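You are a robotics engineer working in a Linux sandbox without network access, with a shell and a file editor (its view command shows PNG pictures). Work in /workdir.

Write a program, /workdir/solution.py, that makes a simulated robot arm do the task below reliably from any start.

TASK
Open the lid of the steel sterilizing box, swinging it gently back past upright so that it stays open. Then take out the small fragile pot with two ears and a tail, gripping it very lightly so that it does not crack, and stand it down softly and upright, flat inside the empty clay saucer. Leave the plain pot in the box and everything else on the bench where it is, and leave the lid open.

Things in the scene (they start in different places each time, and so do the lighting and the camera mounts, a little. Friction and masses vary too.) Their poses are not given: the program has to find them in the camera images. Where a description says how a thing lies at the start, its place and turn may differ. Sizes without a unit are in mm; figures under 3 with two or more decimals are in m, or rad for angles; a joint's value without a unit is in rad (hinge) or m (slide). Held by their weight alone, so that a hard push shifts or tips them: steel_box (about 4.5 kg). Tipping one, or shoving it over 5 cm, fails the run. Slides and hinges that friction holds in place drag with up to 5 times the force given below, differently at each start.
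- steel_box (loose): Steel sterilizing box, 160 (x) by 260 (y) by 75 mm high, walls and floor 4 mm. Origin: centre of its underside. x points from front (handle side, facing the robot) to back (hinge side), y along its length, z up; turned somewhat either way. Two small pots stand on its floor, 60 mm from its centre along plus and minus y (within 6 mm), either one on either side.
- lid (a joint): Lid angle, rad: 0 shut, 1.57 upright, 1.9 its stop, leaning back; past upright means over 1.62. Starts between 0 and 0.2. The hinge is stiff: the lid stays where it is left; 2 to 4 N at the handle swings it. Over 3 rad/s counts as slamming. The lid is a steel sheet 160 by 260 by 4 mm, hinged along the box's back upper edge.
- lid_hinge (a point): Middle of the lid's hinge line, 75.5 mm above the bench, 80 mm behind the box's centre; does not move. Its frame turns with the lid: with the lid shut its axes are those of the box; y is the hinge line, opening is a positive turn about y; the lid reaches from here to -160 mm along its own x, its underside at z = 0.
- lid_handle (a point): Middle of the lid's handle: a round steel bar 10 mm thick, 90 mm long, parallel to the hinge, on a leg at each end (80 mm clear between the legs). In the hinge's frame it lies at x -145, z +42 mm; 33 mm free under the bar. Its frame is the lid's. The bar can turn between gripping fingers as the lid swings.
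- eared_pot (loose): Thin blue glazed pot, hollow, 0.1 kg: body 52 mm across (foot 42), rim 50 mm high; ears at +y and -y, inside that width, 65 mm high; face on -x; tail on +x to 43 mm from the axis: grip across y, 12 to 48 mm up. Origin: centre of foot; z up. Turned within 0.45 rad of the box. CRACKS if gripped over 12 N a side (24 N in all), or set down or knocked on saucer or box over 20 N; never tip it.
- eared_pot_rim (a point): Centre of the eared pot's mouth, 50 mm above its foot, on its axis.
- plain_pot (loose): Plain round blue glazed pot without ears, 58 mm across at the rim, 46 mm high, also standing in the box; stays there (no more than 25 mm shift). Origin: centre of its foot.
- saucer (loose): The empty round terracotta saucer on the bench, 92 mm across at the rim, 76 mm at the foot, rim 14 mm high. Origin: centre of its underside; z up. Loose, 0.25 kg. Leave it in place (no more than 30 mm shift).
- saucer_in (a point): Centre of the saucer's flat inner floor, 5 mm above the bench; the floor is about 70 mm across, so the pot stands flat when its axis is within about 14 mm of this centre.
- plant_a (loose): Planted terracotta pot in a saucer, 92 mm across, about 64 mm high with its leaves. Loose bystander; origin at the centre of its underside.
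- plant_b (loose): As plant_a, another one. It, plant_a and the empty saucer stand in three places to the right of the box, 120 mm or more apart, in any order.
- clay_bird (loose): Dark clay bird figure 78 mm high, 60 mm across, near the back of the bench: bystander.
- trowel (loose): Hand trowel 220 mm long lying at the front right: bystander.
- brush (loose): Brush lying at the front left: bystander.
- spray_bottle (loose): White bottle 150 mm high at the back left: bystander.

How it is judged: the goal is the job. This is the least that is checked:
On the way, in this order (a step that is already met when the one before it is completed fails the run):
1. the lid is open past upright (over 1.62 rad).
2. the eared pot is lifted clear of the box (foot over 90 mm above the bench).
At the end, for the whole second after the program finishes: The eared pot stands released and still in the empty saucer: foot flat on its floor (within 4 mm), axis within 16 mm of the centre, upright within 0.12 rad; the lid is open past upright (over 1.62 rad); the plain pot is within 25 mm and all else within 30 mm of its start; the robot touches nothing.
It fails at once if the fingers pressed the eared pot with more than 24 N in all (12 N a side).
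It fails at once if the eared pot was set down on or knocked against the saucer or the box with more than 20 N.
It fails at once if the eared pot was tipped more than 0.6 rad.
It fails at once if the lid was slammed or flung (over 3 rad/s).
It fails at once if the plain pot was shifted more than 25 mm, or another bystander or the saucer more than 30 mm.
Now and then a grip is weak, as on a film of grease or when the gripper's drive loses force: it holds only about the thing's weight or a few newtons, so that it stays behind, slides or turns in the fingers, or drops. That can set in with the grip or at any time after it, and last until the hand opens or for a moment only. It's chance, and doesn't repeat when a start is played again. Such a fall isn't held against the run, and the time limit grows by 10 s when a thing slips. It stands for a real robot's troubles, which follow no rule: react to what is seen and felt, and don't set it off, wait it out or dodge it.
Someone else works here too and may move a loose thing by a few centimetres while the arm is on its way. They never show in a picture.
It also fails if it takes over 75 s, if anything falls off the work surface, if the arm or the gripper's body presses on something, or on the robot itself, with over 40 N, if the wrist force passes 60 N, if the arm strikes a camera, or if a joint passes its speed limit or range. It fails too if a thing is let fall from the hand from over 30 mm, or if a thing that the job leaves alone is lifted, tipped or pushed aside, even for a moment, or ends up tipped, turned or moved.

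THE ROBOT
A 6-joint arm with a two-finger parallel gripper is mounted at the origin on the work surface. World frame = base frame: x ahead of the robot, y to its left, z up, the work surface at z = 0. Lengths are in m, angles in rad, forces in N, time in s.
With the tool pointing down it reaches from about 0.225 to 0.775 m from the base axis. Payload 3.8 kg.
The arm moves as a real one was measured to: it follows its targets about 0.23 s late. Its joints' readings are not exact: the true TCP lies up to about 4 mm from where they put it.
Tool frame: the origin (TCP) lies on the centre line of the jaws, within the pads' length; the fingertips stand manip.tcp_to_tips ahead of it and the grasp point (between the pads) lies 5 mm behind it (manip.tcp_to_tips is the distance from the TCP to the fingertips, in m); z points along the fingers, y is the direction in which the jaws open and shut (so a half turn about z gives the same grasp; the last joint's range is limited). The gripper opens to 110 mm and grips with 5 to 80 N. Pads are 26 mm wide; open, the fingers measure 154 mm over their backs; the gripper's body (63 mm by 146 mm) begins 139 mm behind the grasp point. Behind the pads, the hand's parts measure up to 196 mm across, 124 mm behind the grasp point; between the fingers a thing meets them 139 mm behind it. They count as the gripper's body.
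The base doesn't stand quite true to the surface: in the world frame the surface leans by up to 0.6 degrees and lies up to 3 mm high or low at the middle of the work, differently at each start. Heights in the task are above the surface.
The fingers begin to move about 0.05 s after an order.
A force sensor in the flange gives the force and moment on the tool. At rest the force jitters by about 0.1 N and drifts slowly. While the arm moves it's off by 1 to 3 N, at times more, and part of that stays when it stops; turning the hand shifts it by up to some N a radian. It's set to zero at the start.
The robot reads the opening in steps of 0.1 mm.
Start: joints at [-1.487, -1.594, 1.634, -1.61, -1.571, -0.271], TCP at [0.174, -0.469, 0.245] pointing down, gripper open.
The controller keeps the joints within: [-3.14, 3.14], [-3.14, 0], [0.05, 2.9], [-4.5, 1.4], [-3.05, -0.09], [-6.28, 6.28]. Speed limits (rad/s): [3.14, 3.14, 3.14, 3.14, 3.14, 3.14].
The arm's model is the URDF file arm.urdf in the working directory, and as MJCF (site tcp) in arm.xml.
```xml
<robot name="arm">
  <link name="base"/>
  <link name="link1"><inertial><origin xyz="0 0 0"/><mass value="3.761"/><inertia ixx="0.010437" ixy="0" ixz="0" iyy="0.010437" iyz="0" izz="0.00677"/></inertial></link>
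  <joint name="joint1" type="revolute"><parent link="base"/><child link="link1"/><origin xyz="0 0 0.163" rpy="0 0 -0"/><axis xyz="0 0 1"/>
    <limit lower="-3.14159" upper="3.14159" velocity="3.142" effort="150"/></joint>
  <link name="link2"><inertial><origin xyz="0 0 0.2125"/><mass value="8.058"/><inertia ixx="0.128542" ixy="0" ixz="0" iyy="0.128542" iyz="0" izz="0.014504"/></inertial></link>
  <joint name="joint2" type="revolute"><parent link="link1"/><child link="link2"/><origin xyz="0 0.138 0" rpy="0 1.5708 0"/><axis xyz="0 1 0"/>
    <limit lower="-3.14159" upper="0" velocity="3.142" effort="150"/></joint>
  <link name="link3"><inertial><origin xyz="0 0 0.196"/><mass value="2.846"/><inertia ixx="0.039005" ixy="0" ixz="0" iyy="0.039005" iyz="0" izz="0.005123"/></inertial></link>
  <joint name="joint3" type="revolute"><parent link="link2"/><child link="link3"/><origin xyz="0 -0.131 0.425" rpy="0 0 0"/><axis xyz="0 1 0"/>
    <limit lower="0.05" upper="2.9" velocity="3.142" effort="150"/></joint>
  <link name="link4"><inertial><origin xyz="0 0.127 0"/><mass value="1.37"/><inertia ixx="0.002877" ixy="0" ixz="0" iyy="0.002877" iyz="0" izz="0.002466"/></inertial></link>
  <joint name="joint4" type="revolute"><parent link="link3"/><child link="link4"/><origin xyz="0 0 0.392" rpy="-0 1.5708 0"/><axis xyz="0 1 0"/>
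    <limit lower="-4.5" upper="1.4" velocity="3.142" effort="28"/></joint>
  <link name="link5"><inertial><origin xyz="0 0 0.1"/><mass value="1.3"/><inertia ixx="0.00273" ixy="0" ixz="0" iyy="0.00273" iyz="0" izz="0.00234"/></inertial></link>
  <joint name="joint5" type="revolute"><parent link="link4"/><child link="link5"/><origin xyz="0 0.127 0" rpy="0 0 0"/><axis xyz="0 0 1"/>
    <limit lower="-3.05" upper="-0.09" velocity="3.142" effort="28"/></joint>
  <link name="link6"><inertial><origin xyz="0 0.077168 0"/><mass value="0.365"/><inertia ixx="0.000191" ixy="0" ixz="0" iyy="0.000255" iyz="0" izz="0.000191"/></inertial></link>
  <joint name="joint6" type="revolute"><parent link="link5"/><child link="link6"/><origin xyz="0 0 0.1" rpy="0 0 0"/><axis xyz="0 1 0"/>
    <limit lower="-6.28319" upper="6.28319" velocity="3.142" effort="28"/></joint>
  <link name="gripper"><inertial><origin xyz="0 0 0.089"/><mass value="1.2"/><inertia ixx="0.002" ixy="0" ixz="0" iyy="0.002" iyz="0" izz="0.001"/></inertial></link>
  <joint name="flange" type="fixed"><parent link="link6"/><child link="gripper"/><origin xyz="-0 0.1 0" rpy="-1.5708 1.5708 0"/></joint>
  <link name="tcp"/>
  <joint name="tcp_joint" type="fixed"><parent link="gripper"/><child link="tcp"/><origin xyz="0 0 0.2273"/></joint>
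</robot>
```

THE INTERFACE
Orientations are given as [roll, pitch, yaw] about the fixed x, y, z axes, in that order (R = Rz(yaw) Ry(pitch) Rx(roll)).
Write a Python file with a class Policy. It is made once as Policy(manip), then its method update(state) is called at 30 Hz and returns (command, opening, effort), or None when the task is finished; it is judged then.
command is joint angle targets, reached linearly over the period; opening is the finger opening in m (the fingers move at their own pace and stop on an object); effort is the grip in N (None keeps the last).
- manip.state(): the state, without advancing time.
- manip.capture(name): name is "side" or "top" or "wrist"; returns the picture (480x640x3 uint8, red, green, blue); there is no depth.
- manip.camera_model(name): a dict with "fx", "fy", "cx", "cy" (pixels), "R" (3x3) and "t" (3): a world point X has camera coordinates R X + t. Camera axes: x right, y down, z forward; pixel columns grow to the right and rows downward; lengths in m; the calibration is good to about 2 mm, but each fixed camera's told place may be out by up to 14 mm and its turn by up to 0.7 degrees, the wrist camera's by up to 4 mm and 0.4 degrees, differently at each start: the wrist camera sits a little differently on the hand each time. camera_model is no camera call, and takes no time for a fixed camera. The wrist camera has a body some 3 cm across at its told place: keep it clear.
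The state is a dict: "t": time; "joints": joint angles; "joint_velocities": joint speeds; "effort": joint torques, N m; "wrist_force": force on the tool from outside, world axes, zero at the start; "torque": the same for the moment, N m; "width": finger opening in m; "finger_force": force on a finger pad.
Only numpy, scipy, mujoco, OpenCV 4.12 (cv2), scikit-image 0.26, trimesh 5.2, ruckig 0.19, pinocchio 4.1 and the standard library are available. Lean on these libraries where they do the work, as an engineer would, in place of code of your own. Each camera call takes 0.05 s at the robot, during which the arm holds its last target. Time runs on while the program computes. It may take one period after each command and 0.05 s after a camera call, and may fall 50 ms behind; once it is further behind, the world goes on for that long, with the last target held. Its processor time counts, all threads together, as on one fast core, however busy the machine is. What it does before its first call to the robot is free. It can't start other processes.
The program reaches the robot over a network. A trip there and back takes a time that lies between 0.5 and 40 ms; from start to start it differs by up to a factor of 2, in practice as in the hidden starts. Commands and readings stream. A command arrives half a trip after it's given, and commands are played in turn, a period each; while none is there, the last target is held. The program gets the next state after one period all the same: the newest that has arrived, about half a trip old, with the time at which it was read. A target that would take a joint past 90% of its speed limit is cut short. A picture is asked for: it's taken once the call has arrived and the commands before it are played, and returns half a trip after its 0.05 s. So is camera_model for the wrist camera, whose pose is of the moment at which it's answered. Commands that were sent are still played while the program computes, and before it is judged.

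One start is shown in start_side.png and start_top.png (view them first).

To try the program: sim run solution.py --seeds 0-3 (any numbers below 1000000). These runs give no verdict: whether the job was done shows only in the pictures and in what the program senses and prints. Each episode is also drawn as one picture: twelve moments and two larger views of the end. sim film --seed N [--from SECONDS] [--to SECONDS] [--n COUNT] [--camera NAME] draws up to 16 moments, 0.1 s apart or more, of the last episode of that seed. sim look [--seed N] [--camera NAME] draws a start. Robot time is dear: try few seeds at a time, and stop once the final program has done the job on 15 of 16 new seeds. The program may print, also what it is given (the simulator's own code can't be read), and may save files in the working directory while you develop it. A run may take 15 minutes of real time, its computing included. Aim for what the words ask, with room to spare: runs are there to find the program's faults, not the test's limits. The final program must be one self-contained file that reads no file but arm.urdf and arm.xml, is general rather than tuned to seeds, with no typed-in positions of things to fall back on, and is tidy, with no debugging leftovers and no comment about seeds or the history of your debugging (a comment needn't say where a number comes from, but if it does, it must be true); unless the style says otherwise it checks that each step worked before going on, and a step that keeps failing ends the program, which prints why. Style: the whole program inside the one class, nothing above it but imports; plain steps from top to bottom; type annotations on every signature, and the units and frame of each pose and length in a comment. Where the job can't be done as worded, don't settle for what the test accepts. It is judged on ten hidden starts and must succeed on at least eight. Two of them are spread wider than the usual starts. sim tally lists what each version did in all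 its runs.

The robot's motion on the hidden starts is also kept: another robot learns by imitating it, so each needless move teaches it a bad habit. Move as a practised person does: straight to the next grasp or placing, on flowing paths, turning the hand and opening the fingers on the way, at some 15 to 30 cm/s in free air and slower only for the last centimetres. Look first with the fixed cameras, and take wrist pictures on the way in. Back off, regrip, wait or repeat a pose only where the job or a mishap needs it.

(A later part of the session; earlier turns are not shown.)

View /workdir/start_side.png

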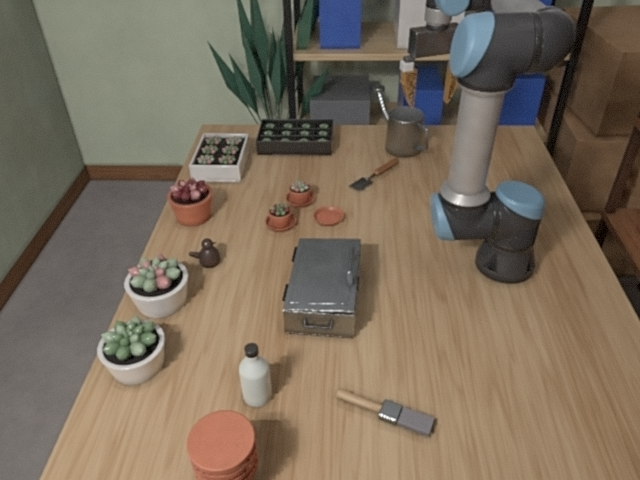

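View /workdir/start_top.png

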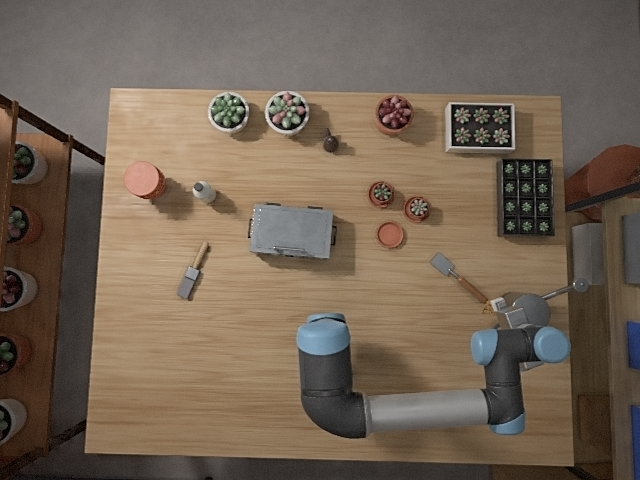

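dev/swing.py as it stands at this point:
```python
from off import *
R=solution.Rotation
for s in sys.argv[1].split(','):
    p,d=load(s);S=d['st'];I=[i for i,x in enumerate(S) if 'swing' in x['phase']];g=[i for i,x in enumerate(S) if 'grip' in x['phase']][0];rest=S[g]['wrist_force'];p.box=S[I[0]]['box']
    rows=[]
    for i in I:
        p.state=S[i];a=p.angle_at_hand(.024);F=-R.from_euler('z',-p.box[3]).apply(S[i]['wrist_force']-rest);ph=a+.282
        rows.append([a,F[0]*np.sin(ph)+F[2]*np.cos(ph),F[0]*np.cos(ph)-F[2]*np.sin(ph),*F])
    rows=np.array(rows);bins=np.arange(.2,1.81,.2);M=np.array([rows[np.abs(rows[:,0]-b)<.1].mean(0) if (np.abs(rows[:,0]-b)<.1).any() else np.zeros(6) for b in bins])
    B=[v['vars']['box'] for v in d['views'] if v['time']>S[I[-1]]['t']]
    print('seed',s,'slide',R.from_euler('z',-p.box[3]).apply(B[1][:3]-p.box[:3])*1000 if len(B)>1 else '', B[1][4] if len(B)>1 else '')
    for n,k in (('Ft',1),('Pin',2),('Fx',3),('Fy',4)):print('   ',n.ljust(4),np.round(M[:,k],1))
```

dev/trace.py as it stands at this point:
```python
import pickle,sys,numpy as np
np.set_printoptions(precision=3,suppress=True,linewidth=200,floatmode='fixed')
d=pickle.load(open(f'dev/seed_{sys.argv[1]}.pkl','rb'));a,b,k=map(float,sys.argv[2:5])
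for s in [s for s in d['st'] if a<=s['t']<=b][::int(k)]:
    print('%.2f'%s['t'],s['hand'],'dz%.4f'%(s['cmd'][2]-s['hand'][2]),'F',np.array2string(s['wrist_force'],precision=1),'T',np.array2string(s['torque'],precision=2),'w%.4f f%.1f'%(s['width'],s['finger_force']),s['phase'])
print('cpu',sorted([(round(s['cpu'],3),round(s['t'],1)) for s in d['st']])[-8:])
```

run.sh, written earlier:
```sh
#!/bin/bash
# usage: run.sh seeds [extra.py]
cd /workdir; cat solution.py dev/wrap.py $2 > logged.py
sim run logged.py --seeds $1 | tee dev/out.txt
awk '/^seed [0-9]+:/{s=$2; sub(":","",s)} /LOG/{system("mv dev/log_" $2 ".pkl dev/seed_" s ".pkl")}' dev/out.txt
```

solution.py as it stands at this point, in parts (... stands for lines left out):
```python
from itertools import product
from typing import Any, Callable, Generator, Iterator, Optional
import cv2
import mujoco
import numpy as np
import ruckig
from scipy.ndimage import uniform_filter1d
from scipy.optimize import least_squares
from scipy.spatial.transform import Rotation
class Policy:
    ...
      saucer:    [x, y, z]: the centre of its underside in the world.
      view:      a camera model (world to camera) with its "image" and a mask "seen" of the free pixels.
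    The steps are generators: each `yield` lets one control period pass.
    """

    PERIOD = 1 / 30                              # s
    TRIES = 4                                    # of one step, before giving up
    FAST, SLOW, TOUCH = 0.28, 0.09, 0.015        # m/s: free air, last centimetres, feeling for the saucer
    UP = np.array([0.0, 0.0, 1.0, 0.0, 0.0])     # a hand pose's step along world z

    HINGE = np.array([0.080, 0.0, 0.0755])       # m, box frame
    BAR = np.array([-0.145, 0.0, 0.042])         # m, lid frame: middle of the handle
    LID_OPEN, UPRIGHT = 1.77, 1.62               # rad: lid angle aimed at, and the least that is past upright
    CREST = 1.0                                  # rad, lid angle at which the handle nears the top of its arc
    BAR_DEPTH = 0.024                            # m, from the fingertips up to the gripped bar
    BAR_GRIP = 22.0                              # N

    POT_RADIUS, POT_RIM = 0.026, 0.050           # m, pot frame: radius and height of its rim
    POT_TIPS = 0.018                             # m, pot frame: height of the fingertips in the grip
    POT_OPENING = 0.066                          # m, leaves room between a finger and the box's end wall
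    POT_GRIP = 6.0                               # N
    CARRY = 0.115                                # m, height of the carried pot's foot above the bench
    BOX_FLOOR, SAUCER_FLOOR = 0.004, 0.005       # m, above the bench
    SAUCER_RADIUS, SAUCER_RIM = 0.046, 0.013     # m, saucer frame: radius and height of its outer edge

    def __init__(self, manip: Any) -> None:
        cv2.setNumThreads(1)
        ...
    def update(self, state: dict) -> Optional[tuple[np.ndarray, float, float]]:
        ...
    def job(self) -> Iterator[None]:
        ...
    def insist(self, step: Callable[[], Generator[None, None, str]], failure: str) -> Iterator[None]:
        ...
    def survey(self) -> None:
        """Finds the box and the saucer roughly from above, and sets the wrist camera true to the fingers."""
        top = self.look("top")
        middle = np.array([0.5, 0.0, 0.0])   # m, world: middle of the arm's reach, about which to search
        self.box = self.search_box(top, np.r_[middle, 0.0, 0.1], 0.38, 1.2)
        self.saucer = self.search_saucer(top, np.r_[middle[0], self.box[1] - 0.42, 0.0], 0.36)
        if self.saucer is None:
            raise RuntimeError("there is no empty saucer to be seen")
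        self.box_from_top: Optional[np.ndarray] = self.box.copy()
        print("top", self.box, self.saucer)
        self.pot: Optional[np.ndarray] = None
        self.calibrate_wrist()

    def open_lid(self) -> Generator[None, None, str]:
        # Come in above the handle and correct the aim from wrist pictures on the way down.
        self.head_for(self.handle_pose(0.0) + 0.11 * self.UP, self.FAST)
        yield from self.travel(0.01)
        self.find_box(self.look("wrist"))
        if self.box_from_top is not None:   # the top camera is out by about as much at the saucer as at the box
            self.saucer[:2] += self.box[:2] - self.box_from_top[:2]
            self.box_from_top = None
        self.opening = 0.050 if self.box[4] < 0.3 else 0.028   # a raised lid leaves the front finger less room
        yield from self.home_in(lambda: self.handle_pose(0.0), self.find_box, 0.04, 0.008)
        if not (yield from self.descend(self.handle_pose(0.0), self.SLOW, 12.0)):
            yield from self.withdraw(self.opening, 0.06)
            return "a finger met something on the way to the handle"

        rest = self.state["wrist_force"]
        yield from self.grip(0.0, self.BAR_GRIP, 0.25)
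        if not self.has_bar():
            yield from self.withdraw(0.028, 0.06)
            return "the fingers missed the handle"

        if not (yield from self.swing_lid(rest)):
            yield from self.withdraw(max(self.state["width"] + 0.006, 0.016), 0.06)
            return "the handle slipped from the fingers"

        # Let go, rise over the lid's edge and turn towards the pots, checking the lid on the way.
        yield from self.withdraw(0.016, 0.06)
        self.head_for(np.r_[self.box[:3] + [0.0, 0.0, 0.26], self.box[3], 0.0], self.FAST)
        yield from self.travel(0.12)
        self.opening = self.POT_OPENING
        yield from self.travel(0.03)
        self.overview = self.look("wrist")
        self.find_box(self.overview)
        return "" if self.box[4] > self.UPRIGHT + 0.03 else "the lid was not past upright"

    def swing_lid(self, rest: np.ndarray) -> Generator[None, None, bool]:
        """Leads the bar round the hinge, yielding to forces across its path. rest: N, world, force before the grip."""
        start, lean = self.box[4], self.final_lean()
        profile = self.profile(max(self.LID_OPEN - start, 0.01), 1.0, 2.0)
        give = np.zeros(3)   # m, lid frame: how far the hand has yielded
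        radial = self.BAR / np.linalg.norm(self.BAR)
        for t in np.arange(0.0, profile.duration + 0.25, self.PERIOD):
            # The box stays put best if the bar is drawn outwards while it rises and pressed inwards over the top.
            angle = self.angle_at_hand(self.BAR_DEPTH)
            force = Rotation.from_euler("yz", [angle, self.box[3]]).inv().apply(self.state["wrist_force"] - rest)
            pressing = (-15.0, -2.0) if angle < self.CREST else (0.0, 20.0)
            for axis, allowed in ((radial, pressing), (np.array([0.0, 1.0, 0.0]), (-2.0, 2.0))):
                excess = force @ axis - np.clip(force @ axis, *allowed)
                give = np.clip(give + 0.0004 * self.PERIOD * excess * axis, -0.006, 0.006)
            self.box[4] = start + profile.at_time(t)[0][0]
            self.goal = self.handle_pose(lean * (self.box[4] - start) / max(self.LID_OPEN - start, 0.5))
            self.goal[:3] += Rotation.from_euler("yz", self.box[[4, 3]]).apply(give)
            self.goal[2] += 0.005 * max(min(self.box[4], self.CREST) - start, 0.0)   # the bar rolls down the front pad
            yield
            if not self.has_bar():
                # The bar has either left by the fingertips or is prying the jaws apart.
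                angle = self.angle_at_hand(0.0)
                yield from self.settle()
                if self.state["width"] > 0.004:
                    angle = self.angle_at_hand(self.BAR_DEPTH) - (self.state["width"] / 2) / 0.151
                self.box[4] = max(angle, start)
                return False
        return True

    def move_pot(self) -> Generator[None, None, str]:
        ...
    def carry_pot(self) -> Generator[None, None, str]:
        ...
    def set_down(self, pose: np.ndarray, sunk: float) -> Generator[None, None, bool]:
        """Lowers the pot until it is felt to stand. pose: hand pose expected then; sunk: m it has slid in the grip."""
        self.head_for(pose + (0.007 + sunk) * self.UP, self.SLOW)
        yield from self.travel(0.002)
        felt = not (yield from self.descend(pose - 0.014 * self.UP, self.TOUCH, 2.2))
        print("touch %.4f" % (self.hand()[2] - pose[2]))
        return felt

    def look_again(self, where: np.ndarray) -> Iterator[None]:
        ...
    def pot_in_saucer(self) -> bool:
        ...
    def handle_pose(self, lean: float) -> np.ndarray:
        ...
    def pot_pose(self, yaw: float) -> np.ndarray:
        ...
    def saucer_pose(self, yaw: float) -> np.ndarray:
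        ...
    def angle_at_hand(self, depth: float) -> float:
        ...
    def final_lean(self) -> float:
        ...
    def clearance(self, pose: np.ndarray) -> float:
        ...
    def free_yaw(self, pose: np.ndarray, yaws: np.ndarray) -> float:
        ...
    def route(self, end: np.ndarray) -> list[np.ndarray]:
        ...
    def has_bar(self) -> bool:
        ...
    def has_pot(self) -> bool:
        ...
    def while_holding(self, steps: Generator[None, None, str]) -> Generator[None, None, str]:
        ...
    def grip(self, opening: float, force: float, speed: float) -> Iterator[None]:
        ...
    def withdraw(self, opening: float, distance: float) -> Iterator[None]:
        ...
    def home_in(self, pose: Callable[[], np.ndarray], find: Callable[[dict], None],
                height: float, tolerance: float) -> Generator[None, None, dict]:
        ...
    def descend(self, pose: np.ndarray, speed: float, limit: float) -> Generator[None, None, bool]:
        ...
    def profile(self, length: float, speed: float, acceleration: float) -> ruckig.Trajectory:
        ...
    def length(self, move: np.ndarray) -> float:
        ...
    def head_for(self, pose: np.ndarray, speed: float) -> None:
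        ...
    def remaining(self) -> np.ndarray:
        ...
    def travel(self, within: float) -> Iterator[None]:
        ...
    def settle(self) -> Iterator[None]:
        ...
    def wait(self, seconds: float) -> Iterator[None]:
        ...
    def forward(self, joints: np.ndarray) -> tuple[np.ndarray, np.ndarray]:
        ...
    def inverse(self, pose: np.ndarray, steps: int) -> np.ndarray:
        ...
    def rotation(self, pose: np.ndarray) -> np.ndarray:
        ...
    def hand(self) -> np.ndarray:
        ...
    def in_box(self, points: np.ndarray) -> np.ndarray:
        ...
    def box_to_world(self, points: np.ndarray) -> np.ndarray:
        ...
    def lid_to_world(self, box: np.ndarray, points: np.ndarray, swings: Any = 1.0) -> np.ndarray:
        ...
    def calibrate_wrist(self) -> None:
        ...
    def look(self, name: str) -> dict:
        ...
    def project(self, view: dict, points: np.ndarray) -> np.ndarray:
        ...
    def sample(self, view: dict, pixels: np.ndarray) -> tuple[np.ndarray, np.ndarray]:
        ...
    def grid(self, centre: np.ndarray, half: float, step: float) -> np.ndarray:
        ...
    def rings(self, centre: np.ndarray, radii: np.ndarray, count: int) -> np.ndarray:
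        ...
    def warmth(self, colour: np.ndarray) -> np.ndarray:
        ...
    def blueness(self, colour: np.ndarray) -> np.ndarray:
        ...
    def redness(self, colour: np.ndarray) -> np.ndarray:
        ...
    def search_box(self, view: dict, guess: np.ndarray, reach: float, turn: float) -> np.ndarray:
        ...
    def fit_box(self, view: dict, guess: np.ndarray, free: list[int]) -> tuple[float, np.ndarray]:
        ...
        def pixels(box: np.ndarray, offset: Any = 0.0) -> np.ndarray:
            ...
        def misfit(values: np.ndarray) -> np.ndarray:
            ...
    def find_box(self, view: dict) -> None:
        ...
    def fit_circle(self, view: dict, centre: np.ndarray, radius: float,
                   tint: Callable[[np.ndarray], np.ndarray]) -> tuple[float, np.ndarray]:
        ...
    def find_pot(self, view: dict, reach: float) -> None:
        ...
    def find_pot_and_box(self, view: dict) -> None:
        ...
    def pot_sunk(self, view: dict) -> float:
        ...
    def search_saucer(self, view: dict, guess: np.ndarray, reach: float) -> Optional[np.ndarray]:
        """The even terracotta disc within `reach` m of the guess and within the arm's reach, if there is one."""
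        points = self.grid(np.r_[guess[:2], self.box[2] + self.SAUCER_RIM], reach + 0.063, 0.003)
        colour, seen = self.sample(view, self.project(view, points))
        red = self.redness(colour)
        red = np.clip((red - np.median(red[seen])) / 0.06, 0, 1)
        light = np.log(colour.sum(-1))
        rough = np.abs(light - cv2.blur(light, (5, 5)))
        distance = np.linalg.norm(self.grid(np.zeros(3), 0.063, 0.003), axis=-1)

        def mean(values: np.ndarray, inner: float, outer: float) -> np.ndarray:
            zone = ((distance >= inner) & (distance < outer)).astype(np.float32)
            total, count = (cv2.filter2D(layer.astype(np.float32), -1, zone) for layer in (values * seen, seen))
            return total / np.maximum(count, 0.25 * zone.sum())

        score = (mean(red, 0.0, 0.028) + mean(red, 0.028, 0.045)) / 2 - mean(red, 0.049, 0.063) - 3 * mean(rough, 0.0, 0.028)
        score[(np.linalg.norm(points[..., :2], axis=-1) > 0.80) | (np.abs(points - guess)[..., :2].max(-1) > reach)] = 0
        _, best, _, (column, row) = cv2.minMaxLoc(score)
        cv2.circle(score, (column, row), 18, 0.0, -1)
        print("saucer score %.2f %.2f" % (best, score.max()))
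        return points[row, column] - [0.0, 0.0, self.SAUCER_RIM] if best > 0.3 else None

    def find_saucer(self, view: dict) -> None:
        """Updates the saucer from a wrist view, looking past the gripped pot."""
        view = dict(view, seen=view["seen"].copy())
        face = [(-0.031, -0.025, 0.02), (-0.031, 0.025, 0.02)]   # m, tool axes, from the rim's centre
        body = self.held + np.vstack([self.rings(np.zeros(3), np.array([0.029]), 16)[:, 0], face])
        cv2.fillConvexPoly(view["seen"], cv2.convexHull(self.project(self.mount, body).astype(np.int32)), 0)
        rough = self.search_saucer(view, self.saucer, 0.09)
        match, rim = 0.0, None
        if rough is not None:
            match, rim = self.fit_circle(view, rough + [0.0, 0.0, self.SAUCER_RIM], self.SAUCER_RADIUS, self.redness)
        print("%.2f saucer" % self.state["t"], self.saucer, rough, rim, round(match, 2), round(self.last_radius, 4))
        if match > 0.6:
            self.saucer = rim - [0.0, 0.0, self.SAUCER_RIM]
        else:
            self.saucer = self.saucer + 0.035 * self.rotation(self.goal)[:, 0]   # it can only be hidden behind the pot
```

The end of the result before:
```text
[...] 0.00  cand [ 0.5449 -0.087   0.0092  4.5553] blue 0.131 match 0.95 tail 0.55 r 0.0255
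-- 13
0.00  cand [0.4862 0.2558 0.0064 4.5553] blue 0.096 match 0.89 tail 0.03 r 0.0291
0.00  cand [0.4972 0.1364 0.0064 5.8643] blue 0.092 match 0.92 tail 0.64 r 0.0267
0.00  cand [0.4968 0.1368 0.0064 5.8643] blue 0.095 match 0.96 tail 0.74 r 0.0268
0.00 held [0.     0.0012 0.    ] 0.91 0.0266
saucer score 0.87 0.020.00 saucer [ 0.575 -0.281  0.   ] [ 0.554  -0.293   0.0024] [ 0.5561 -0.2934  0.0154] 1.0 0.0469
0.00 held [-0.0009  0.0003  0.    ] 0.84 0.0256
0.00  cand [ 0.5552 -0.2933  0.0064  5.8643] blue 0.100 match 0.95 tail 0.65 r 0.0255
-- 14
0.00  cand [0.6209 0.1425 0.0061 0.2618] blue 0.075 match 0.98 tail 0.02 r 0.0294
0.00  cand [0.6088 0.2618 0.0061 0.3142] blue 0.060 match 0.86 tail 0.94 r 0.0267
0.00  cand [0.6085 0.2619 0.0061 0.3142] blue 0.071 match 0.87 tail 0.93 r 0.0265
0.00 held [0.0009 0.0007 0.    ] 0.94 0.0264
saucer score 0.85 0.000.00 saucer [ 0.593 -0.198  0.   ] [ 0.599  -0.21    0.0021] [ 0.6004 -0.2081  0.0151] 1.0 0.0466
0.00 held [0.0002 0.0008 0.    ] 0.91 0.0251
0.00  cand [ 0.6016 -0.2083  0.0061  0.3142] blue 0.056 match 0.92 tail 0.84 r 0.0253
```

```bash
cd /workdir; python - <<'E'
s=open('solution.py').read()
a="""(np.abs(points - guess)[..., :2].max(-1) > reach)]"""
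assert a in s
s=s.replace(a,"""(np.linalg.norm((points - guess)[..., :2], axis=-1) > reach)]""")
s=s.replace("self.search_saucer(view, self.saucer, 0.09)","self.search_saucer(view, self.saucer, 0.08)")
s=s.replace("self.box[1] - 0.42, 0.0], 0.36)","self.box[1] - 0.42, 0.0], 0.42)")
open('solution.py','w').write(s)
E
dev/run.sh 22-29 | grep -v -e drawn -e LOG -e "saucer score" -e shift -e cand; python dev/swing.py 22,23,24,25,26,27,28,29 | grep -e seed -e Ft
```

```text
seed 22: ran (18.92 s, 0.08 s of it while the program computed)
  peaks (forces smoothed over 0.04 s; joint_speed as a share of its limit): {'wrist_N': 15.56, 'joint_speed': 0.54}
  printed:
    top [0.555 0.155 0.    0.5   0.1  ] [ 0.686 -0.19   0.   ]
    3.02 box [ 0.5585  0.1631 -0.002   0.551  -0.004 ] 0.93
    3.68 box [ 0.559   0.1632 -0.0026  0.5464  0.0041] 0.99
    9.28 box [ 0.563   0.1618 -0.0026  0.5609  1.7689] 0.66
    12.61 held [ 0.0004 -0.0005  0.    ] 0.9 0.027
    15.04 saucer [ 0.6895 -0.1819  0.    ] [ 0.6925 -0.1819 -0.0026] [ 0.6921 -0.1824  0.0104] 1.0 0.046
    15.04 held [-0.0001  0.0006  0.    ] 0.91 0.0257
    touch 0.0006
    final [ 0.0007 -0.0001]
    Done: the lid is open and the eared pot stands in the saucer.
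    GRIP swing w 0.007076 0.007076 f 22.0 22.0
    GRIP carry w 0.049996 0.049996 f 6.0 6.0
    TOUCH peak 11.9
seed 23: ran (19.47 s, 0.09 s of it while the program computed)
  peaks (forces smoothed over 0.04 s; joint_speed as a share of its limit): {'wrist_N': 10.57, 'joint_speed': 0.63}
  printed:
    top [ 0.51  0.27  0.   -0.2   0.1 ] [ 0.506 -0.288  0.   ]
    3.46 box [ 0.5111  0.285   0.0067 -0.2076  0.0264] 0.93
    4.09 box [ 0.5107  0.2838  0.0047 -0.2057  0.0268] 1.0
    9.68 box [ 0.5123  0.2802  0.0047 -0.2123  1.7584] 0.88
    13.01 held [-0.0005  0.0011  0.    ] 0.97 0.0266
    15.68 saucer [ 0.5071 -0.273   0.    ] [ 0.5071 -0.282   0.0047] [ 0.5149 -0.2817  0.0177] 1.0 0.0467
    15.68 held [-0.0011  0.0008  0.    ] 0.94 0.0257
    touch 0.0028
    final [ 0.0005 -0.0007]
    Done: the lid is open and the eared pot stands in the saucer.
    GRIP swing w 0.00696 0.007076 f 22.0 22.1
    GRIP carry w 0.049996 0.049996 f 6.0 6.0
    TOUCH peak 8.9
seed 24: ran (18.86 s, 0.08 s of it while the program computed)
  peaks (forces smoothed over 0.04 s; joint_speed as a share of its limit): {'wrist_N': 11.96, 'joint_speed': 0.57}
  printed:
    top [0.55 0.23 0.   0.3  0.1 ] [ 0.518 -0.079  0.   ]
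    3.29 box [0.5654 0.2118 0.0052 0.2707 0.0362] 0.92
    3.92 box [0.5662 0.2121 0.0041 0.2704 0.0413] 0.91
    9.53 box [0.565  0.2105 0.0041 0.2653 1.7656] 0.92
    12.86 held [-0.0011  0.0002  0.    ] 0.9 0.026
    14.62 saucer [ 0.5334 -0.0972  0.    ] [ 0.5304 -0.1002  0.0041] [ 0.5297 -0.0987  0.0171] 1.0 0.0455
    14.62 held [-0.0015  0.0002  0.    ] 0.88 0.025
    touch -0.0028
    final [-0.0015 -0.0005]
    Done: the lid is open and the eared pot stands in the saucer.
    GRIP swing w 0.00696 0.007076 f 22.0 22.0
    GRIP carry w 0.049996 0.049996 f 6.0 6.0
    TOUCH peak 10.6
seed 25: ran (18.13 s, 0.08 s of it while the program computed)
  peaks (forces smoothed over 0.04 s; joint_speed as a share of its limit): {'wrist_N': 12.06, 'joint_speed': 0.6}
  printed:
    top [ 0.59  0.08  0.   -0.4   0.1 ] [ 0.578 -0.232  0.   ]
    3.02 box [ 0.6107  0.0881  0.0031 -0.3456  0.1136] 0.88
    3.61 box [ 0.6102  0.0869  0.0021 -0.3425  0.1205] 0.93
    9.07 box [ 0.61    0.0838  0.0021 -0.3547  1.7582] 0.89
    12.41 held [0.0011 0.0005 0.    ] 0.91 0.0264
    14.33 saucer [ 0.5987 -0.2239  0.    ] [ 0.5987 -0.2329  0.0021] [ 0.5986 -0.2315  0.0151] 1.0 0.0465
    14.33 held [0.0002 0.0004 0.    ] 0.91 0.0251
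    touch 0.0007
    final [ 0.0006 -0.001 ]
    Done: the lid is open and the eared pot stands in the saucer.
    GRIP swing w 0.00696 0.007076 f 22.0 22.0
    GRIP carry w 0.049996 0.049996 f 6.0 6.0
    TOUCH peak 9.0
seed 26: ran (18.55 s, 0.13 s of it while the program computed)
  peaks (forces smoothed over 0.04 s; joint_speed as a share of its limit): {'wrist_N': 11.02, 'joint_speed': 0.57}
  printed:
    top [0.555 0.165 0.    0.2   0.1  ] [ 0.599 -0.075  0.   ]
    3.07 box [0.5793 0.1663 0.0029 0.1942 0.0313] 0.84
    3.73 box [ 0.5805  0.1659 -0.0026  0.1931  0.0205] 0.99
    9.40 box [ 0.5801  0.1635 -0.0026  0.1708  1.7887] 0.63
    12.78 held [0.0015 0.0002 0.    ] 0.77 0.027
    14.68 saucer [ 0.6233 -0.0737  0.    ] [ 0.6263 -0.0827 -0.0026] [ 0.628  -0.0806  0.0104] 0.94 0.0479
    14.68 held [ 0.0005 -0.0009  0.    ] 0.88 0.026
    touch 0.0008
    final [ 0.0017 -0.0001]
    Done: the lid is open and the eared pot stands in the saucer.
    GRIP swing w 0.00696 0.007076 f 22.0 22.0
    GRIP carry w 0.049996 0.049996 f 6.0 6.0
    TOUCH peak 9.3
seed 27: ran (19.5 s, 0.07 s of it while the program computed)
  peaks (forces smoothed over 0.04 s; joint_speed as a share of its limit): {'wrist_N': 10.9, 'joint_speed': 0.63}
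  printed:
    top [ 0.57   0.215  0.    -0.4    0.1  ] [ 0.569 -0.256  0.   ]
    3.40 box [ 0.5677  0.225   0.0053 -0.3444  0.1918] 0.93
    3.93 box [ 0.5692  0.227   0.0041 -0.3461  0.195 ] 0.96
    9.36 box [ 0.5734  0.2247  0.0041 -0.3386  1.7411] 0.7
    12.69 held [-0.0012  0.0019  0.    ] 0.9 0.0268
    15.26 saucer [ 0.5667 -0.246   0.    ] [ 0.5667 -0.246   0.0041] [ 0.5644 -0.2445  0.0171] 0.94 0.0452
    15.26 held [-0.0016  0.0012  0.    ] 0.91 0.0257
    touch -0.0028
    final [-0.0013  0.0001]
    Done: the lid is open and the eared pot stands in the saucer.
    GRIP swing w 0.007076 0.007076 f 22.0 22.0
    GRIP carry w 0.049996 0.049996 f 6.0 6.0
    TOUCH peak 10.5
seed 28: ran (18.49 s, 0.07 s of it while the program computed)
  peaks (forces smoothed over 0.04 s; joint_speed as a share of its limit): {'wrist_N': 12.34, 'joint_speed': 0.6}
  printed:
    top [0.43 0.25 0.   0.2  0.1 ] [ 0.455 -0.161  0.   ]
    3.21 box [0.4381 0.233  0.0083 0.2055 0.1409] 0.89
    3.77 box [0.4394 0.2317 0.005  0.208  0.1774] 0.84
    9.20 box [0.4375 0.2316 0.005  0.1932 1.7453] 0.77
    12.53 held [0.0007 0.0008 0.    ] 0.91 0.0258
    14.66 saucer [ 0.4631 -0.178   0.    ] [ 0.4601 -0.178   0.005 ] [ 0.4581 -0.1774  0.018 ] 1.0 0.0458
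    14.66 held [0.0003 0.0008 0.    ] 0.91 0.0249
    touch -0.0003
    final [ 0.0007 -0.0001]
    Done: the lid is open and the eared pot stands in the saucer.
    GRIP swing w 0.007076 0.007076 f 22.0 22.0
    GRIP carry w 0.049996 0.049996 f 6.0 6.0
    TOUCH peak 8.7
seed 29: ran (18.66 s, 0.08 s of it while the program computed)
  peaks (forces smoothed over 0.04 s; joint_speed as a share of its limit): {'wrist_N': 18.92, 'joint_speed': 0.57}
  printed:
    top [0.415 0.245 0.    0.4   0.1  ] [ 0.707 -0.1    0.   ]
    3.17 box [0.423  0.2499 0.0048 0.4613 0.1325] 0.88
    3.74 box [0.4245 0.2496 0.0006 0.4602 0.1274] 0.97
    9.28 box [0.4262 0.2452 0.0006 0.4378 1.769 ] 0.72
    12.62 held [-0.0002  0.0016  0.    ] 0.93 0.0265
    15.02 saucer [ 0.715  -0.0951  0.    ] [ 0.718  -0.1011  0.0006] [ 0.7184 -0.1011  0.0136] 1.0 0.0464
    15.02 held [-0.0013  0.0016  0.    ] 0.9 0.0256
    touch 0.0065
    final [ 0.0015 -0.0009]
    Done: the lid is open and the eared pot stands in the saucer.
    GRIP swing w 0.007076 0.007076 f 22.0 22.0
    GRIP carry w 0.049648 0.049996 f 6.0 6.0
    TOUCH peak 9.5
8 run
seed 22 slide [ 2.7145 -3.2164  0.    ] 1.768940398183388
    Ft   [5.5 5.4 5.1 4.8 5.1 5.1 4.2 3.8 3.7]
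seed 23 slide [ 2.2973 -3.2072  0.    ] 1.7584257368882164
    Ft   [7.  7.  6.8 6.4 6.5 6.2 5.6 4.5 4.9]
seed 24 slide [-1.6286 -1.2416  0.    ] 1.7656083164944005
    Ft   [6.2 6.3 6.1 5.1 5.2 4.4 3.8 3.3 3.2]
seed 25 slide [ 0.8638 -2.9794  0.    ] 1.758244303679153
    Ft   [5.1 9.5 9.5 9.5 8.9 8.4 8.4 7.5 7.1]
seed 26 slide [-0.8279 -2.1828  0.    ] 1.788685591097131
    Ft   [9.1 9.  8.5 7.2 7.6 7.2 6.3 6.6 6.3]
seed 27 slide [ 4.7969 -0.6742  0.    ] 1.7411013575754641
    Ft   [3.7 9.3 8.6 8.3 8.8 8.2 8.2 7.  6.6]
seed 28 slide [-1.8724  0.2345  0.    ] 1.7452969359083879
    Ft   [3.3 7.5 7.  5.9 5.6 4.9 4.4 3.9 3.9]
seed 29 slide [-0.3756 -4.6685  0.    ] 1.7689896591734202
    Ft   [4.9 7.7 8.1 7.6 7.4 7.5 6.7 6.4 6.2]
```

```bash
cd /workdir; python dev/trace.py 22 15.9 17.3 1 | cut -c1-140 | tail -24; python dev/trace.py 29 15.3 16.3 2| cut -c1-160; python dev/swing.py 29,22; python - <<'E'
import pickle,numpy as np
for s in (22,29):
    S=pickle.load(open(f'dev/seed_{s}.pkl','rb'))['st'];F=np.array([np.linalg.norm(x['wrist_force']) for x in S]);i=F.argmax();print(s,S[i]['t'],S[i]['phase'],S[i]['wrist_force'])
E
```

```bash
cd /workdir; ls -t pics | head -3; cp pics/$(ls -t pics | grep _29.png | head -1) dev/t.png
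```

View /workdir/dev/t.png

```text
16.54 [ 0.692 -0.182  0.034  0.838 -0.000] dz0.0015 F [-0.4  2.0 -0.5] T [0.07 0.01 0.02] w0.0604 f0.0 insist/move_pot/withdraw/travel
16.57 [ 0.692 -0.182  0.034  0.838  0.000] dz0.0022 F [-0.9  2.0  0.2] T [0.06 0.01 0.02] w0.0632 f0.0 insist/move_pot/withdraw/travel
16.61 [ 0.692 -0.182  0.034  0.838  0.000] dz0.0033 F [-0.9  1.9  0.2] T [ 0.06 -0.00  0.02] w0.0646 f0.0 insist/move_pot/withdraw/travel
16.64 [ 0.692 -0.182  0.034  0.838  0.000] dz0.0052 F [-0.8  1.8  0.2] T [ 0.05 -0.00  0.02] w0.0653 f0.0 insist/move_pot/withdraw/travel
16.68 [ 0.692 -0.182  0.034  0.838  0.000] dz0.0077 F [-0.3  1.6  0.5] T [ 0.05 -0.00  0.01] w0.0657 f0.0 insist/move_pot/withdraw/travel
16.71 [ 0.692 -0.182  0.035  0.838  0.000] dz0.0110 F [-0.5  1.7  0.6] T [ 0.05 -0.00  0.01] w0.0659 f0.0 insist/move_pot/withdraw/travel
16.74 [ 0.692 -0.182  0.035  0.838  0.000] dz0.0150 F [-0.2  1.8  0.0] T [ 0.04 -0.01  0.00] w0.0659 f0.0 insist/move_pot/withdraw/travel
16.77 [ 0.692 -0.182  0.036  0.838  0.000] dz0.0195 F [-0.7  2.0  0.2] T [0.05 0.01 0.02] w0.0660 f0.0 insist/move_pot/withdraw/travel
16.81 [ 0.692 -0.182  0.037  0.838  0.000] dz0.0242 F [-0.1  2.3 -0.1] T [0.06 0.00 0.02] w0.0660 f0.0 insist/move_pot/withdraw/travel
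16.84 [ 0.692 -0.182  0.038  0.838  0.001] dz0.0290 F [-0.8  2.0 -0.4] T [0.06 0.01 0.03] w0.0660 f0.0 insist/move_pot/withdraw/travel
16.88 [ 0.692 -0.182  0.040  0.838  0.001] dz0.0336 F [ 0.1  2.0 -1.1] T [ 0.04 -0.01  0.01] w0.0660 f0.0 insist/move_pot/withdraw/travel
16.91 [ 0.692 -0.182  0.043  0.838  0.001] dz0.0376 F [-0.5  1.9 -1.2] T [ 0.05 -0.01  0.01] w0.0660 f0.0 insist/move_pot/withdraw/travel
16.94 [ 0.692 -0.182  0.046  0.838  0.001] dz0.0408 F [-0.9  1.4 -1.6] T [ 0.04 -0.00  0.02] w0.0660 f0.0 insist/move_pot/withdraw/travel
16.98 [ 0.692 -0.182  0.050  0.838  0.001] dz0.0430 F [-0.4  0.5 -1.3] T [0.02 0.00 0.02] w0.0660 f0.0 insist/move_pot/withdraw/travel
17.01 [ 0.692 -0.182  0.054  0.838  0.001] dz0.0441 F [-1.4  0.7 -0.5] T [0.02 0.00 0.03] w0.0660 f0.0 insist/move_pot/withdraw/travel
17.04 [ 0.692 -0.182  0.059  0.838  0.001] dz0.0440 F [-0.1  1.2  0.2] T [0.04 0.00 0.01] w0.0660 f0.0 insist/move_pot/withdraw/travel
17.07 [ 0.692 -0.182  0.064  0.838  0.001] dz0.0428 F [-0.1  1.7 -0.3] T [ 0.04 -0.01  0.00] w0.0660 f0.0 insist/move_pot/withdraw/travel
17.11 [ 0.692 -0.182  0.069  0.838  0.000] dz0.0405 F [-0.1  1.1  1.2] T [ 0.05 -0.01  0.00] w0.0660 f0.0 insist/move_pot/settle/travel
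17.14 [ 0.692 -0.183  0.075  0.838  0.000] dz0.0373 F [-0.5  1.6  0.1] T [0.03 0.00 0.02] w0.0660 f0.0 insist/move_pot/settle/travel
17.18 [ 0.692 -0.183  0.080  0.838  0.000] dz0.0334 F [-0.2  1.4  0.7] T [ 0.05 -0.00  0.01] w0.0660 f0.0 insist/move_pot/settle/travel
17.21 [ 0.692 -0.183  0.086  0.838 -0.000] dz0.0290 F [0.1 0.8 1.0] T [ 0.03 -0.01  0.02] w0.0660 f0.0 insist/move_pot/settle/travel
17.24 [ 0.692 -0.183  0.090  0.838 -0.000] dz0.0245 F [-0.6  1.3  1.3] T [ 0.05 -0.01  0.01] w0.0660 f0.0 insist/move_pot/settle/travel
17.27 [ 0.692 -0.183  0.095  0.838 -0.000] dz0.0201 F [-0.5  1.3  0.5] T [ 0.03 -0.02  0.01] w0.0660 f0.0 insist/move_pot/settle/travel
cpu [(0.007, 17.5), (0.008, 12.5), (0.012, 3.0), (0.012, 3.6), (0.013, 10.2), (0.016, 15.0), (0.021, 9.2), (0.096, 0.0)]
15.32 [ 0.715 -0.095  0.091  0.367  0.000] dz-0.0223 F [-0.8 -7.7 -0.2] T [ 0.08 -0.03 -0.11] w0.0496 f6.0 insist/move_pot/while_holding/carry_pot/set_down/trav
15.38 [ 0.715 -0.096  0.086  0.367  0.000] dz-0.0229 F [-0.7 -7.2 -0.4] T [ 0.08 -0.03 -0.10] w0.0496 f6.0 insist/move_pot/while_holding/carry_pot/set_down/trav
15.45 [ 0.716 -0.096  0.080  0.367  0.000] dz-0.0233 F [-0.2 -7.4 -1.3] T [ 0.07 -0.02 -0.11] w0.0496 f6.0 insist/move_pot/while_holding/carry_pot/set_down/trav
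15.52 [ 0.716 -0.097  0.075  0.367  0.000] dz-0.0229 F [-0.7 -7.4 -0.9] T [ 0.07 -0.02 -0.11] w0.0496 f6.0 insist/move_pot/while_holding/carry_pot/set_down/trav
15.58 [ 0.717 -0.098  0.069  0.367  0.000] dz-0.0203 F [-1.8 -7.9 -1.3] T [ 0.08 -0.03 -0.12] w0.0496 f6.0 insist/move_pot/while_holding/carry_pot/set_down/trav
15.65 [ 0.717 -0.099  0.063  0.367  0.000] dz-0.0157 F [-1.4 -8.1 -0.2] T [ 0.07 -0.04 -0.11] w0.0496 f6.0 insist/move_pot/while_holding/carry_pot/set_down/desc
15.72 [ 0.717 -0.099  0.058  0.367  0.000] dz-0.0115 F [-0.5 -7.2 -1.0] T [ 0.06 -0.04 -0.11] w0.0496 f6.0 insist/move_pot/while_holding/carry_pot/set_down/desc
15.78 [ 0.718 -0.100  0.054  0.366  0.000] dz-0.0085 F [ 0.4 -7.8 -1.6] T [ 0.06 -0.02 -0.11] w0.0496 f6.0 insist/move_pot/while_holding/carry_pot/set_down/desc
15.85 [ 0.718 -0.100  0.051  0.366  0.000] dz-0.0065 F [-0.6 -7.5 -1.2] T [ 0.06 -0.03 -0.12] w0.0496 f6.0 insist/move_pot/while_holding/carry_pot/set_down/desc
15.92 [ 0.718 -0.101  0.049  0.366  0.000] dz-0.0054 F [-0.9 -7.8 -0.9] T [ 0.07 -0.04 -0.11] w0.0496 f6.0 insist/move_pot/while_holding/carry_pot/set_down/desc
15.98 [ 0.718 -0.101  0.047  0.366  0.000] dz-0.0048 F [-0.5 -7.9 -1.0] T [ 0.07 -0.03 -0.12] w0.0496 f6.0 insist/move_pot/while_holding/carry_pot/set_down/desc
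16.05 [ 0.718 -0.101  0.046  0.367  0.000] dz-0.0044 F [-1.1 -7.9 -1.1] T [ 0.07 -0.03 -0.11] w0.0496 f6.0 insist/move_pot/while_holding/carry_pot/set_down/desc
16.12 [ 0.718 -0.101  0.045  0.367  0.000] dz-0.0042 F [-1.2 -7.8 -0.9] T [ 0.07 -0.03 -0.12] w0.0496 f6.0 insist/move_pot/while_holding/carry_pot/set_down/desc
16.18 [ 0.718 -0.101  0.044  0.367 -0.000] dz0.0003 F [-2.9 -6.5  7.0] T [ 0.45  0.69 -0.12] w0.0496 f6.0 insist/move_pot/withdraw/wait
16.25 [ 0.719 -0.101  0.043  0.367 -0.000] dz0.0009 F [-0.8 -7.0 -0.1] T [ 0.08 -0.05 -0.11] w0.0544 f0.0 insist/move_pot/withdraw/travel
cpu [(0.007, 17.3), (0.008, 12.5), (0.01, 3.7), (0.011, 10.2), (0.014, 3.1), (0.017, 14.9), (0.025, 9.2), (0.095, 0.0)]
seed 29 slide [-0.3756 -4.6685  0.    ] 1.7689896591734202
    Ft   [4.9 7.7 8.1 7.6 7.4 7.5 6.7 6.4 6.2]
    Pin  [ -0.4  -3.2  -6.3 -14.5 -16.6  -9.8  -2.7   0.4   0.7]
    Fx   [1.9 2.3 2.3 0.  2.2 6.3 6.8 5.9 5.3]
    Fy   [ 0.1 -0.8 -0.9  0.4  2.7  3.5  4.4  5.2  4.4]
seed 22 slide [ 2.7145 -3.2164  0.    ] 1.768940398183388
    Ft   [5.5 5.4 5.1 4.8 5.1 5.1 4.2 3.8 3.7]
    Pin  [  0.9   1.8  -6.3 -12.3 -13.   -7.1  -3.   -0.1  -0.4]
    Fx   [ 3.3  4.9  0.2 -1.3  1.3  4.3  4.5  3.6  3.5]
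    Fy   [ 0.1 -0.3 -0.   1.9  1.9  2.7  3.   3.8  4.1]
22 6.3833 insist/open_lid/swing_lid [  2.00280355  -1.76145486 -15.52346136]
29 4.9417 insist/open_lid/grip [-27.32651354 -13.22345869  12.58352562]
```

```text
film_25_29.png
film_25_28.png
film_25_27.png
```

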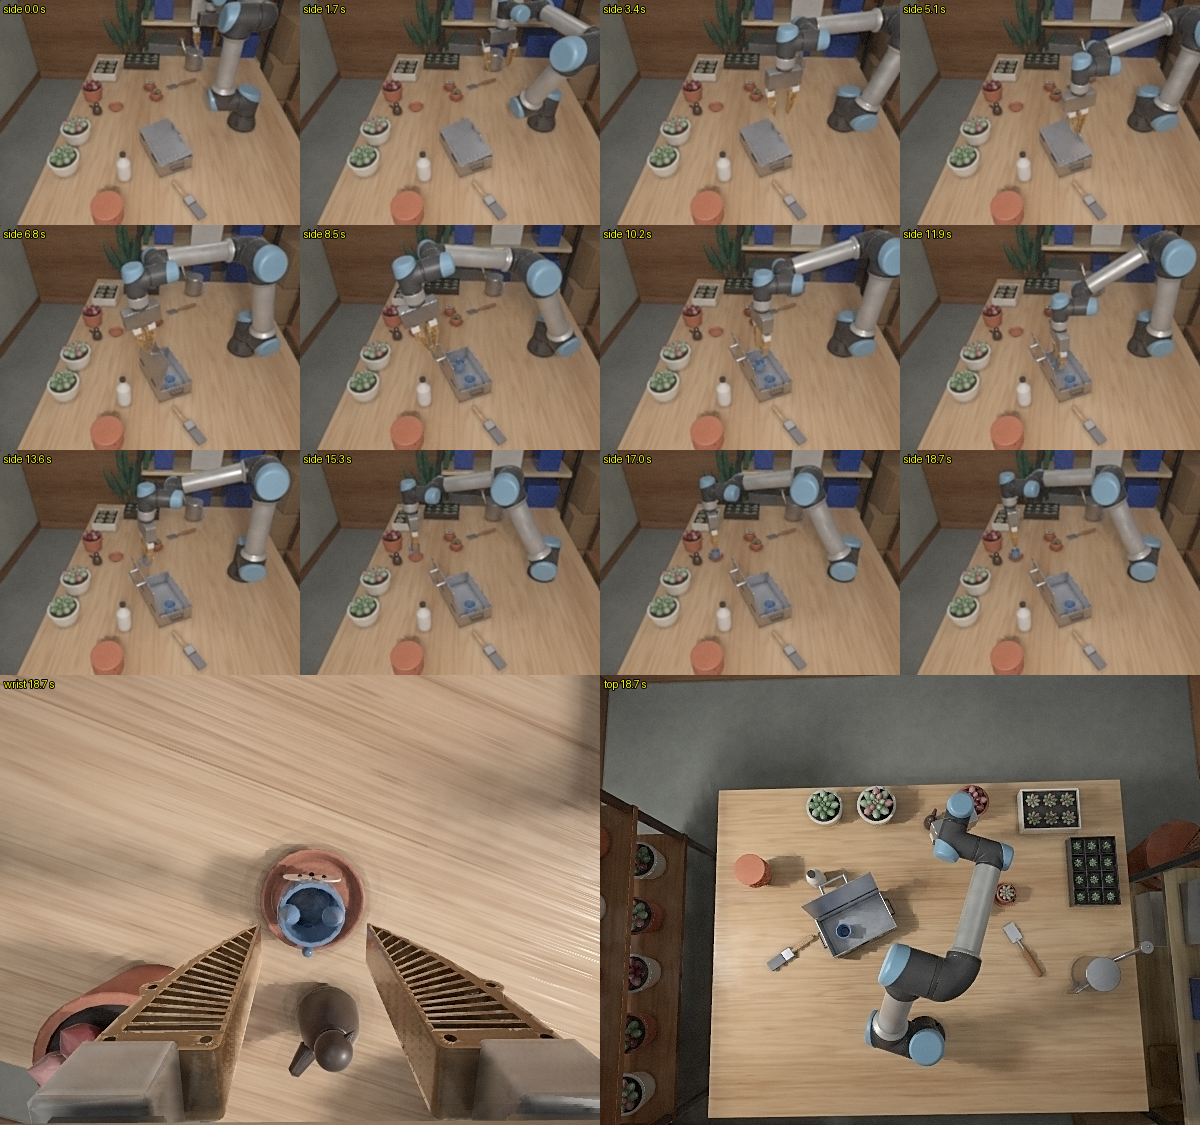

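```bash
cd /workdir; python - <<'E'
s=open('solution.py').read()
def rep(a,b):
    global s
    assert a in s,a
    s=s.replace(a,b)
rep("self.BAR_GRIP, 0.25)","self.BAR_GRIP, 0.12)")
rep("(-15.0, -2.0)","(-8.0, -2.0)")
rep("self.goal[2] += 0.005 *","self.goal[2] += 0.004 *")
rep("POT_GRIP = 6.0","POT_GRIP = 5.0")
rep("0.28, 0.09, 0.015","0.28, 0.09, 0.011")
rep("(0.007 + sunk)","(0.008 + sunk)")
open('solution.py','w').write(s)
E
cat > dev/fault.py <<'E'

_Logged = Policy
class Policy(_Logged):
    """test-only fault injection; FAULTS is set by the caller"""
    def __init__(s, m):
        s.fired = {}; _Logged.__init__(s, m)
    def once(s, name, cond, dur):
        if name not in FAULTS: return None
        if name not in s.fired and cond: s.fired[name] = s.clock; print('FAULT', name, round(s.state['t'], 2))
        if name in s.fired and s.clock - s.fired[name] < dur: return s.clock - s.fired[name] + 1e-6
    def update(s, st):
        c = _Logged.update(s, st)
        if c is None: return c
        q, o, e = c; ph = s.log['st'][-1]['phase']; z = s.hand()[2]
        if s.once('bar_grease', 'swing' in ph, 1.2): o = 0.0105
        if s.once('bar_lost', 'swing' in ph and s.box[4] > 0.3, 0.75):
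            s.fake = True; o = 0.06
        t = s.once('bar_pry', 'swing' in ph and s.box[4] > 1.1, 0.6)
        if t and 'swing' in ph: o = 0.008 + 0.2 * t
        if s.once('pot_stays', 'carry' in ph, 0.8): o = 0.055
        if s.once('pot_slides', 'carry' in ph and z > 0.05, 0.05): o = 0.0525
        if s.once('pot_drop_box', 'carry' in ph and z > 0.075, 0.25): o = 0.055
        if s.once('pot_drop_far', 'carry' in ph and s.in_box(s.hand()[:3])[1] < -0.21, 0.25): o = 0.055
        return q, o, e
    def has_pot(s):
        if s.once('pot_stays', False, 1.0) or s.once('pot_slides', False, 0.3) or s.once('pot_drop_box', False, 0.35) or s.once('pot_drop_far', False, 0.35): return True
        return _Logged.has_pot(s)
    def has_bar(s):
        if s.once('bar_lost', False, 0.95): return True
        return _Logged.has_bar(s)
    def find_box(s, view):
        n = s.fired['nbox'] = s.fired.get('nbox', 0) + 1
        if 'box_moved' in FAULTS and n in (2, 4): s.box = s.box + [0.03, -0.025, 0, 0.1, 0]; print('FAULT box belief')
        _Logged.find_box(s, view)
        if 'box_moved' in FAULTS and n == 1: s.box = s.box + [0.0, 0.0, 0, 0, 0]
    def carry_pot(s):
        if 'saucer_moved' in FAULTS and 'sm' not in s.fired:
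            s.fired['sm'] = 1; s.saucer = s.saucer - 0.045 * s.rotation(s.goal)[:, 0]; print('FAULT saucer belief')
        return (yield from _Logged.carry_pot(s))
E
cat > dev/f.sh <<'E'
#!/bin/bash
cd /workdir; (cat dev/fault.py; echo "FAULTS = '$2'.split(',')") > dev/extra.py; dev/run.sh $1 dev/extra.py | grep -v -e LOG -e "saucer score" -e shift
E
chmod +x dev/f.sh; dev/f.sh 30 bar_grease,pot_stays,saucer_moved; dev/f.sh 31 bar_pry,pot_slides,box_moved; dev/f.sh 32 bar_lost,pot_drop_box
```

```text
seed 30: ran (24.11 s, 0.07 s of it while the program computed)
  peaks (forces smoothed over 0.04 s; joint_speed as a share of its limit): {'wrist_N': 11.06, 'joint_speed': 0.59}
  printed:
    top [0.465 0.11  0.    0.    0.1  ] [ 0.461 -0.259  0.   ]
    2.83 box [0.4808 0.1205 0.0023 0.0014 0.1704] 0.93
    3.39 box [ 0.4819  0.1205 -0.0013  0.0038  0.1571] 1.0
    FAULT bar_grease 4.86
    9.06 box [ 0.4821  0.1169 -0.0013 -0.0048  1.7711] 0.66
    9.06  cand [0.4807 0.058  0.0027 0.3142] blue 0.121 match 0.98 tail 0.03 r 0.0278
    9.06  cand [0.4862 0.1808 0.0027 5.8643] blue 0.114 match 0.88 tail 0.56 r 0.0266
    10.03  cand [0.4859 0.1811 0.0027 5.9167] blue 0.120 match 0.95 tail 0.63 r 0.0266
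    FAULT saucer belief
    FAULT pot_stays 11.62
    12.39 held [0. 0. 0.] 0.0 0.0263
    At 13.8 s the pot slipped from the fingers.
    13.83  cand [0.4862 0.1804 0.0027 5.9167] blue 0.122 match 0.95 tail 0.64 r 0.0269
    13.83  cand [0.4872 0.0649 0.0027 4.7124] blue 0.047 match 0.75 tail 0.22 r 0.0359
    14.50  cand [0.4859 0.1804 0.0027 5.9167] blue 0.121 match 0.94 tail 0.63 r 0.0267
    16.87 held [0.001  0.0009 0.    ] 0.91 0.0263
    19.23 saucer [ 0.4348 -0.2324  0.    ] None None 0.0 0.0263
    20.10 saucer [ 0.4674 -0.2449  0.    ] [ 0.4764 -0.2569 -0.0013] [ 0.4768 -0.259   0.0117] 1.0 0.0456
    20.10 held [0.0002 0.0001 0.    ] 0.91 0.0255
    touch 0.0020
    22.80  cand [ 0.4776 -0.2598  0.0027  5.9167] blue 0.134 match 0.94 tail 0.68 r 0.0256
    final [ 0.0008 -0.0008]
    Done: the lid is open and the eared pot stands in the saucer.
    GRIP swing w 0.00696 0.010556 f 0.5 23.1
    GRIP carry w 0.032828 0.054984 f 0.0 5.0
    TOUCH peak 8.4
seed 30 drawn, picture: /workdir/pics/film_26_30.png
1 run
seed 31: ran (9.85 s, 0.2 s of it while the program computed)
  peaks (forces smoothed over 0.04 s; joint_speed as a share of its limit): {'wrist_N': 12.82, 'joint_speed': 0.29}
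  printed:
    top [0.53 0.04 0.   0.   0.1 ] [ 0.569 -0.257  0.   ]
    2.72 box [ 0.5134  0.0357  0.0028 -0.0236  0.0838] 0.93
    FAULT box belief
    3.32 box [ 0.5138  0.0361  0.0027 -0.024   0.0799] 0.99
    FAULT bar_pry 6.08
    At 7.2 s the handle slipped from the fingers.
    7.82 box [ 0.5139  0.0356  0.0027 -0.0226  0.9953] 0.66
    FAULT box belief
    8.42 box [ 0.5145  0.0331  0.0027 -0.0723  1.0359] 0.36
    Stopped: the box's outline is not to be made out.
    GRIP swing w 0.007076 0.08085200000000001 f 0.0 22.0
seed 31 drawn, picture: /workdir/pics/film_27_31.png
1 run
seed 32: ran (22.15 s, 0.19 s of it while the program computed)
  peaks (forces smoothed over 0.04 s; joint_speed as a share of its limit): {'wrist_N': 11.47, 'joint_speed': 0.61}
  printed:
    top [0.46 0.3  0.   0.1  0.1 ] [ 0.554 -0.174  0.   ]
    3.44 box [0.4641 0.2739 0.0075 0.1124 0.1478] 0.91
    4.01 box [0.4643 0.2727 0.0039 0.1107 0.1347] 0.87
    FAULT bar_lost 5.97
    At 8.0 s the handle slipped from the fingers.
    8.61 box [ 0.4527  0.2677  0.0039  0.0988 -0.0259] 0.64
    9.86 box [0.4627 0.2718 0.0019 0.1171 0.1555] 0.78
    10.66 box [0.4642 0.273  0.0056 0.113  0.2043] 0.96
    16.12 box [0.4635 0.2718 0.0056 0.0959 1.7499] 0.69
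    16.12  cand [0.4725 0.2105 0.0096 5.2883] blue 0.144 match 0.83 tail 0.01 r 0.0278
    16.12  cand [0.4585 0.3368 0.0096 0.2094] blue 0.129 match 0.94 tail 0.54 r 0.0219
    17.08  cand [0.4581 0.3367 0.0096 0.2618] blue 0.134 match 0.92 tail 0.61 r 0.0267
    FAULT pot_drop_box 19.28
    19.45 held [-0.0006 -0.0006  0.    ] 0.88 0.0266
    At 20.8 s the pot slipped from the fingers.
    20.84  cand [0.473  0.2137 0.0096 5.4978] blue 0.070 match 1.00 tail 0.08 r 0.0283
    Stopped: the eared pot is not to be seen standing upright.
    GRIP swing w 0.000464 0.059972 f 0.0 22.0
    GRIP carry w 0.050112000000000004 0.054984 f 0.0 5.0
seed 32 drawn, picture: /workdir/pics/film_28_32.png
1 run
```

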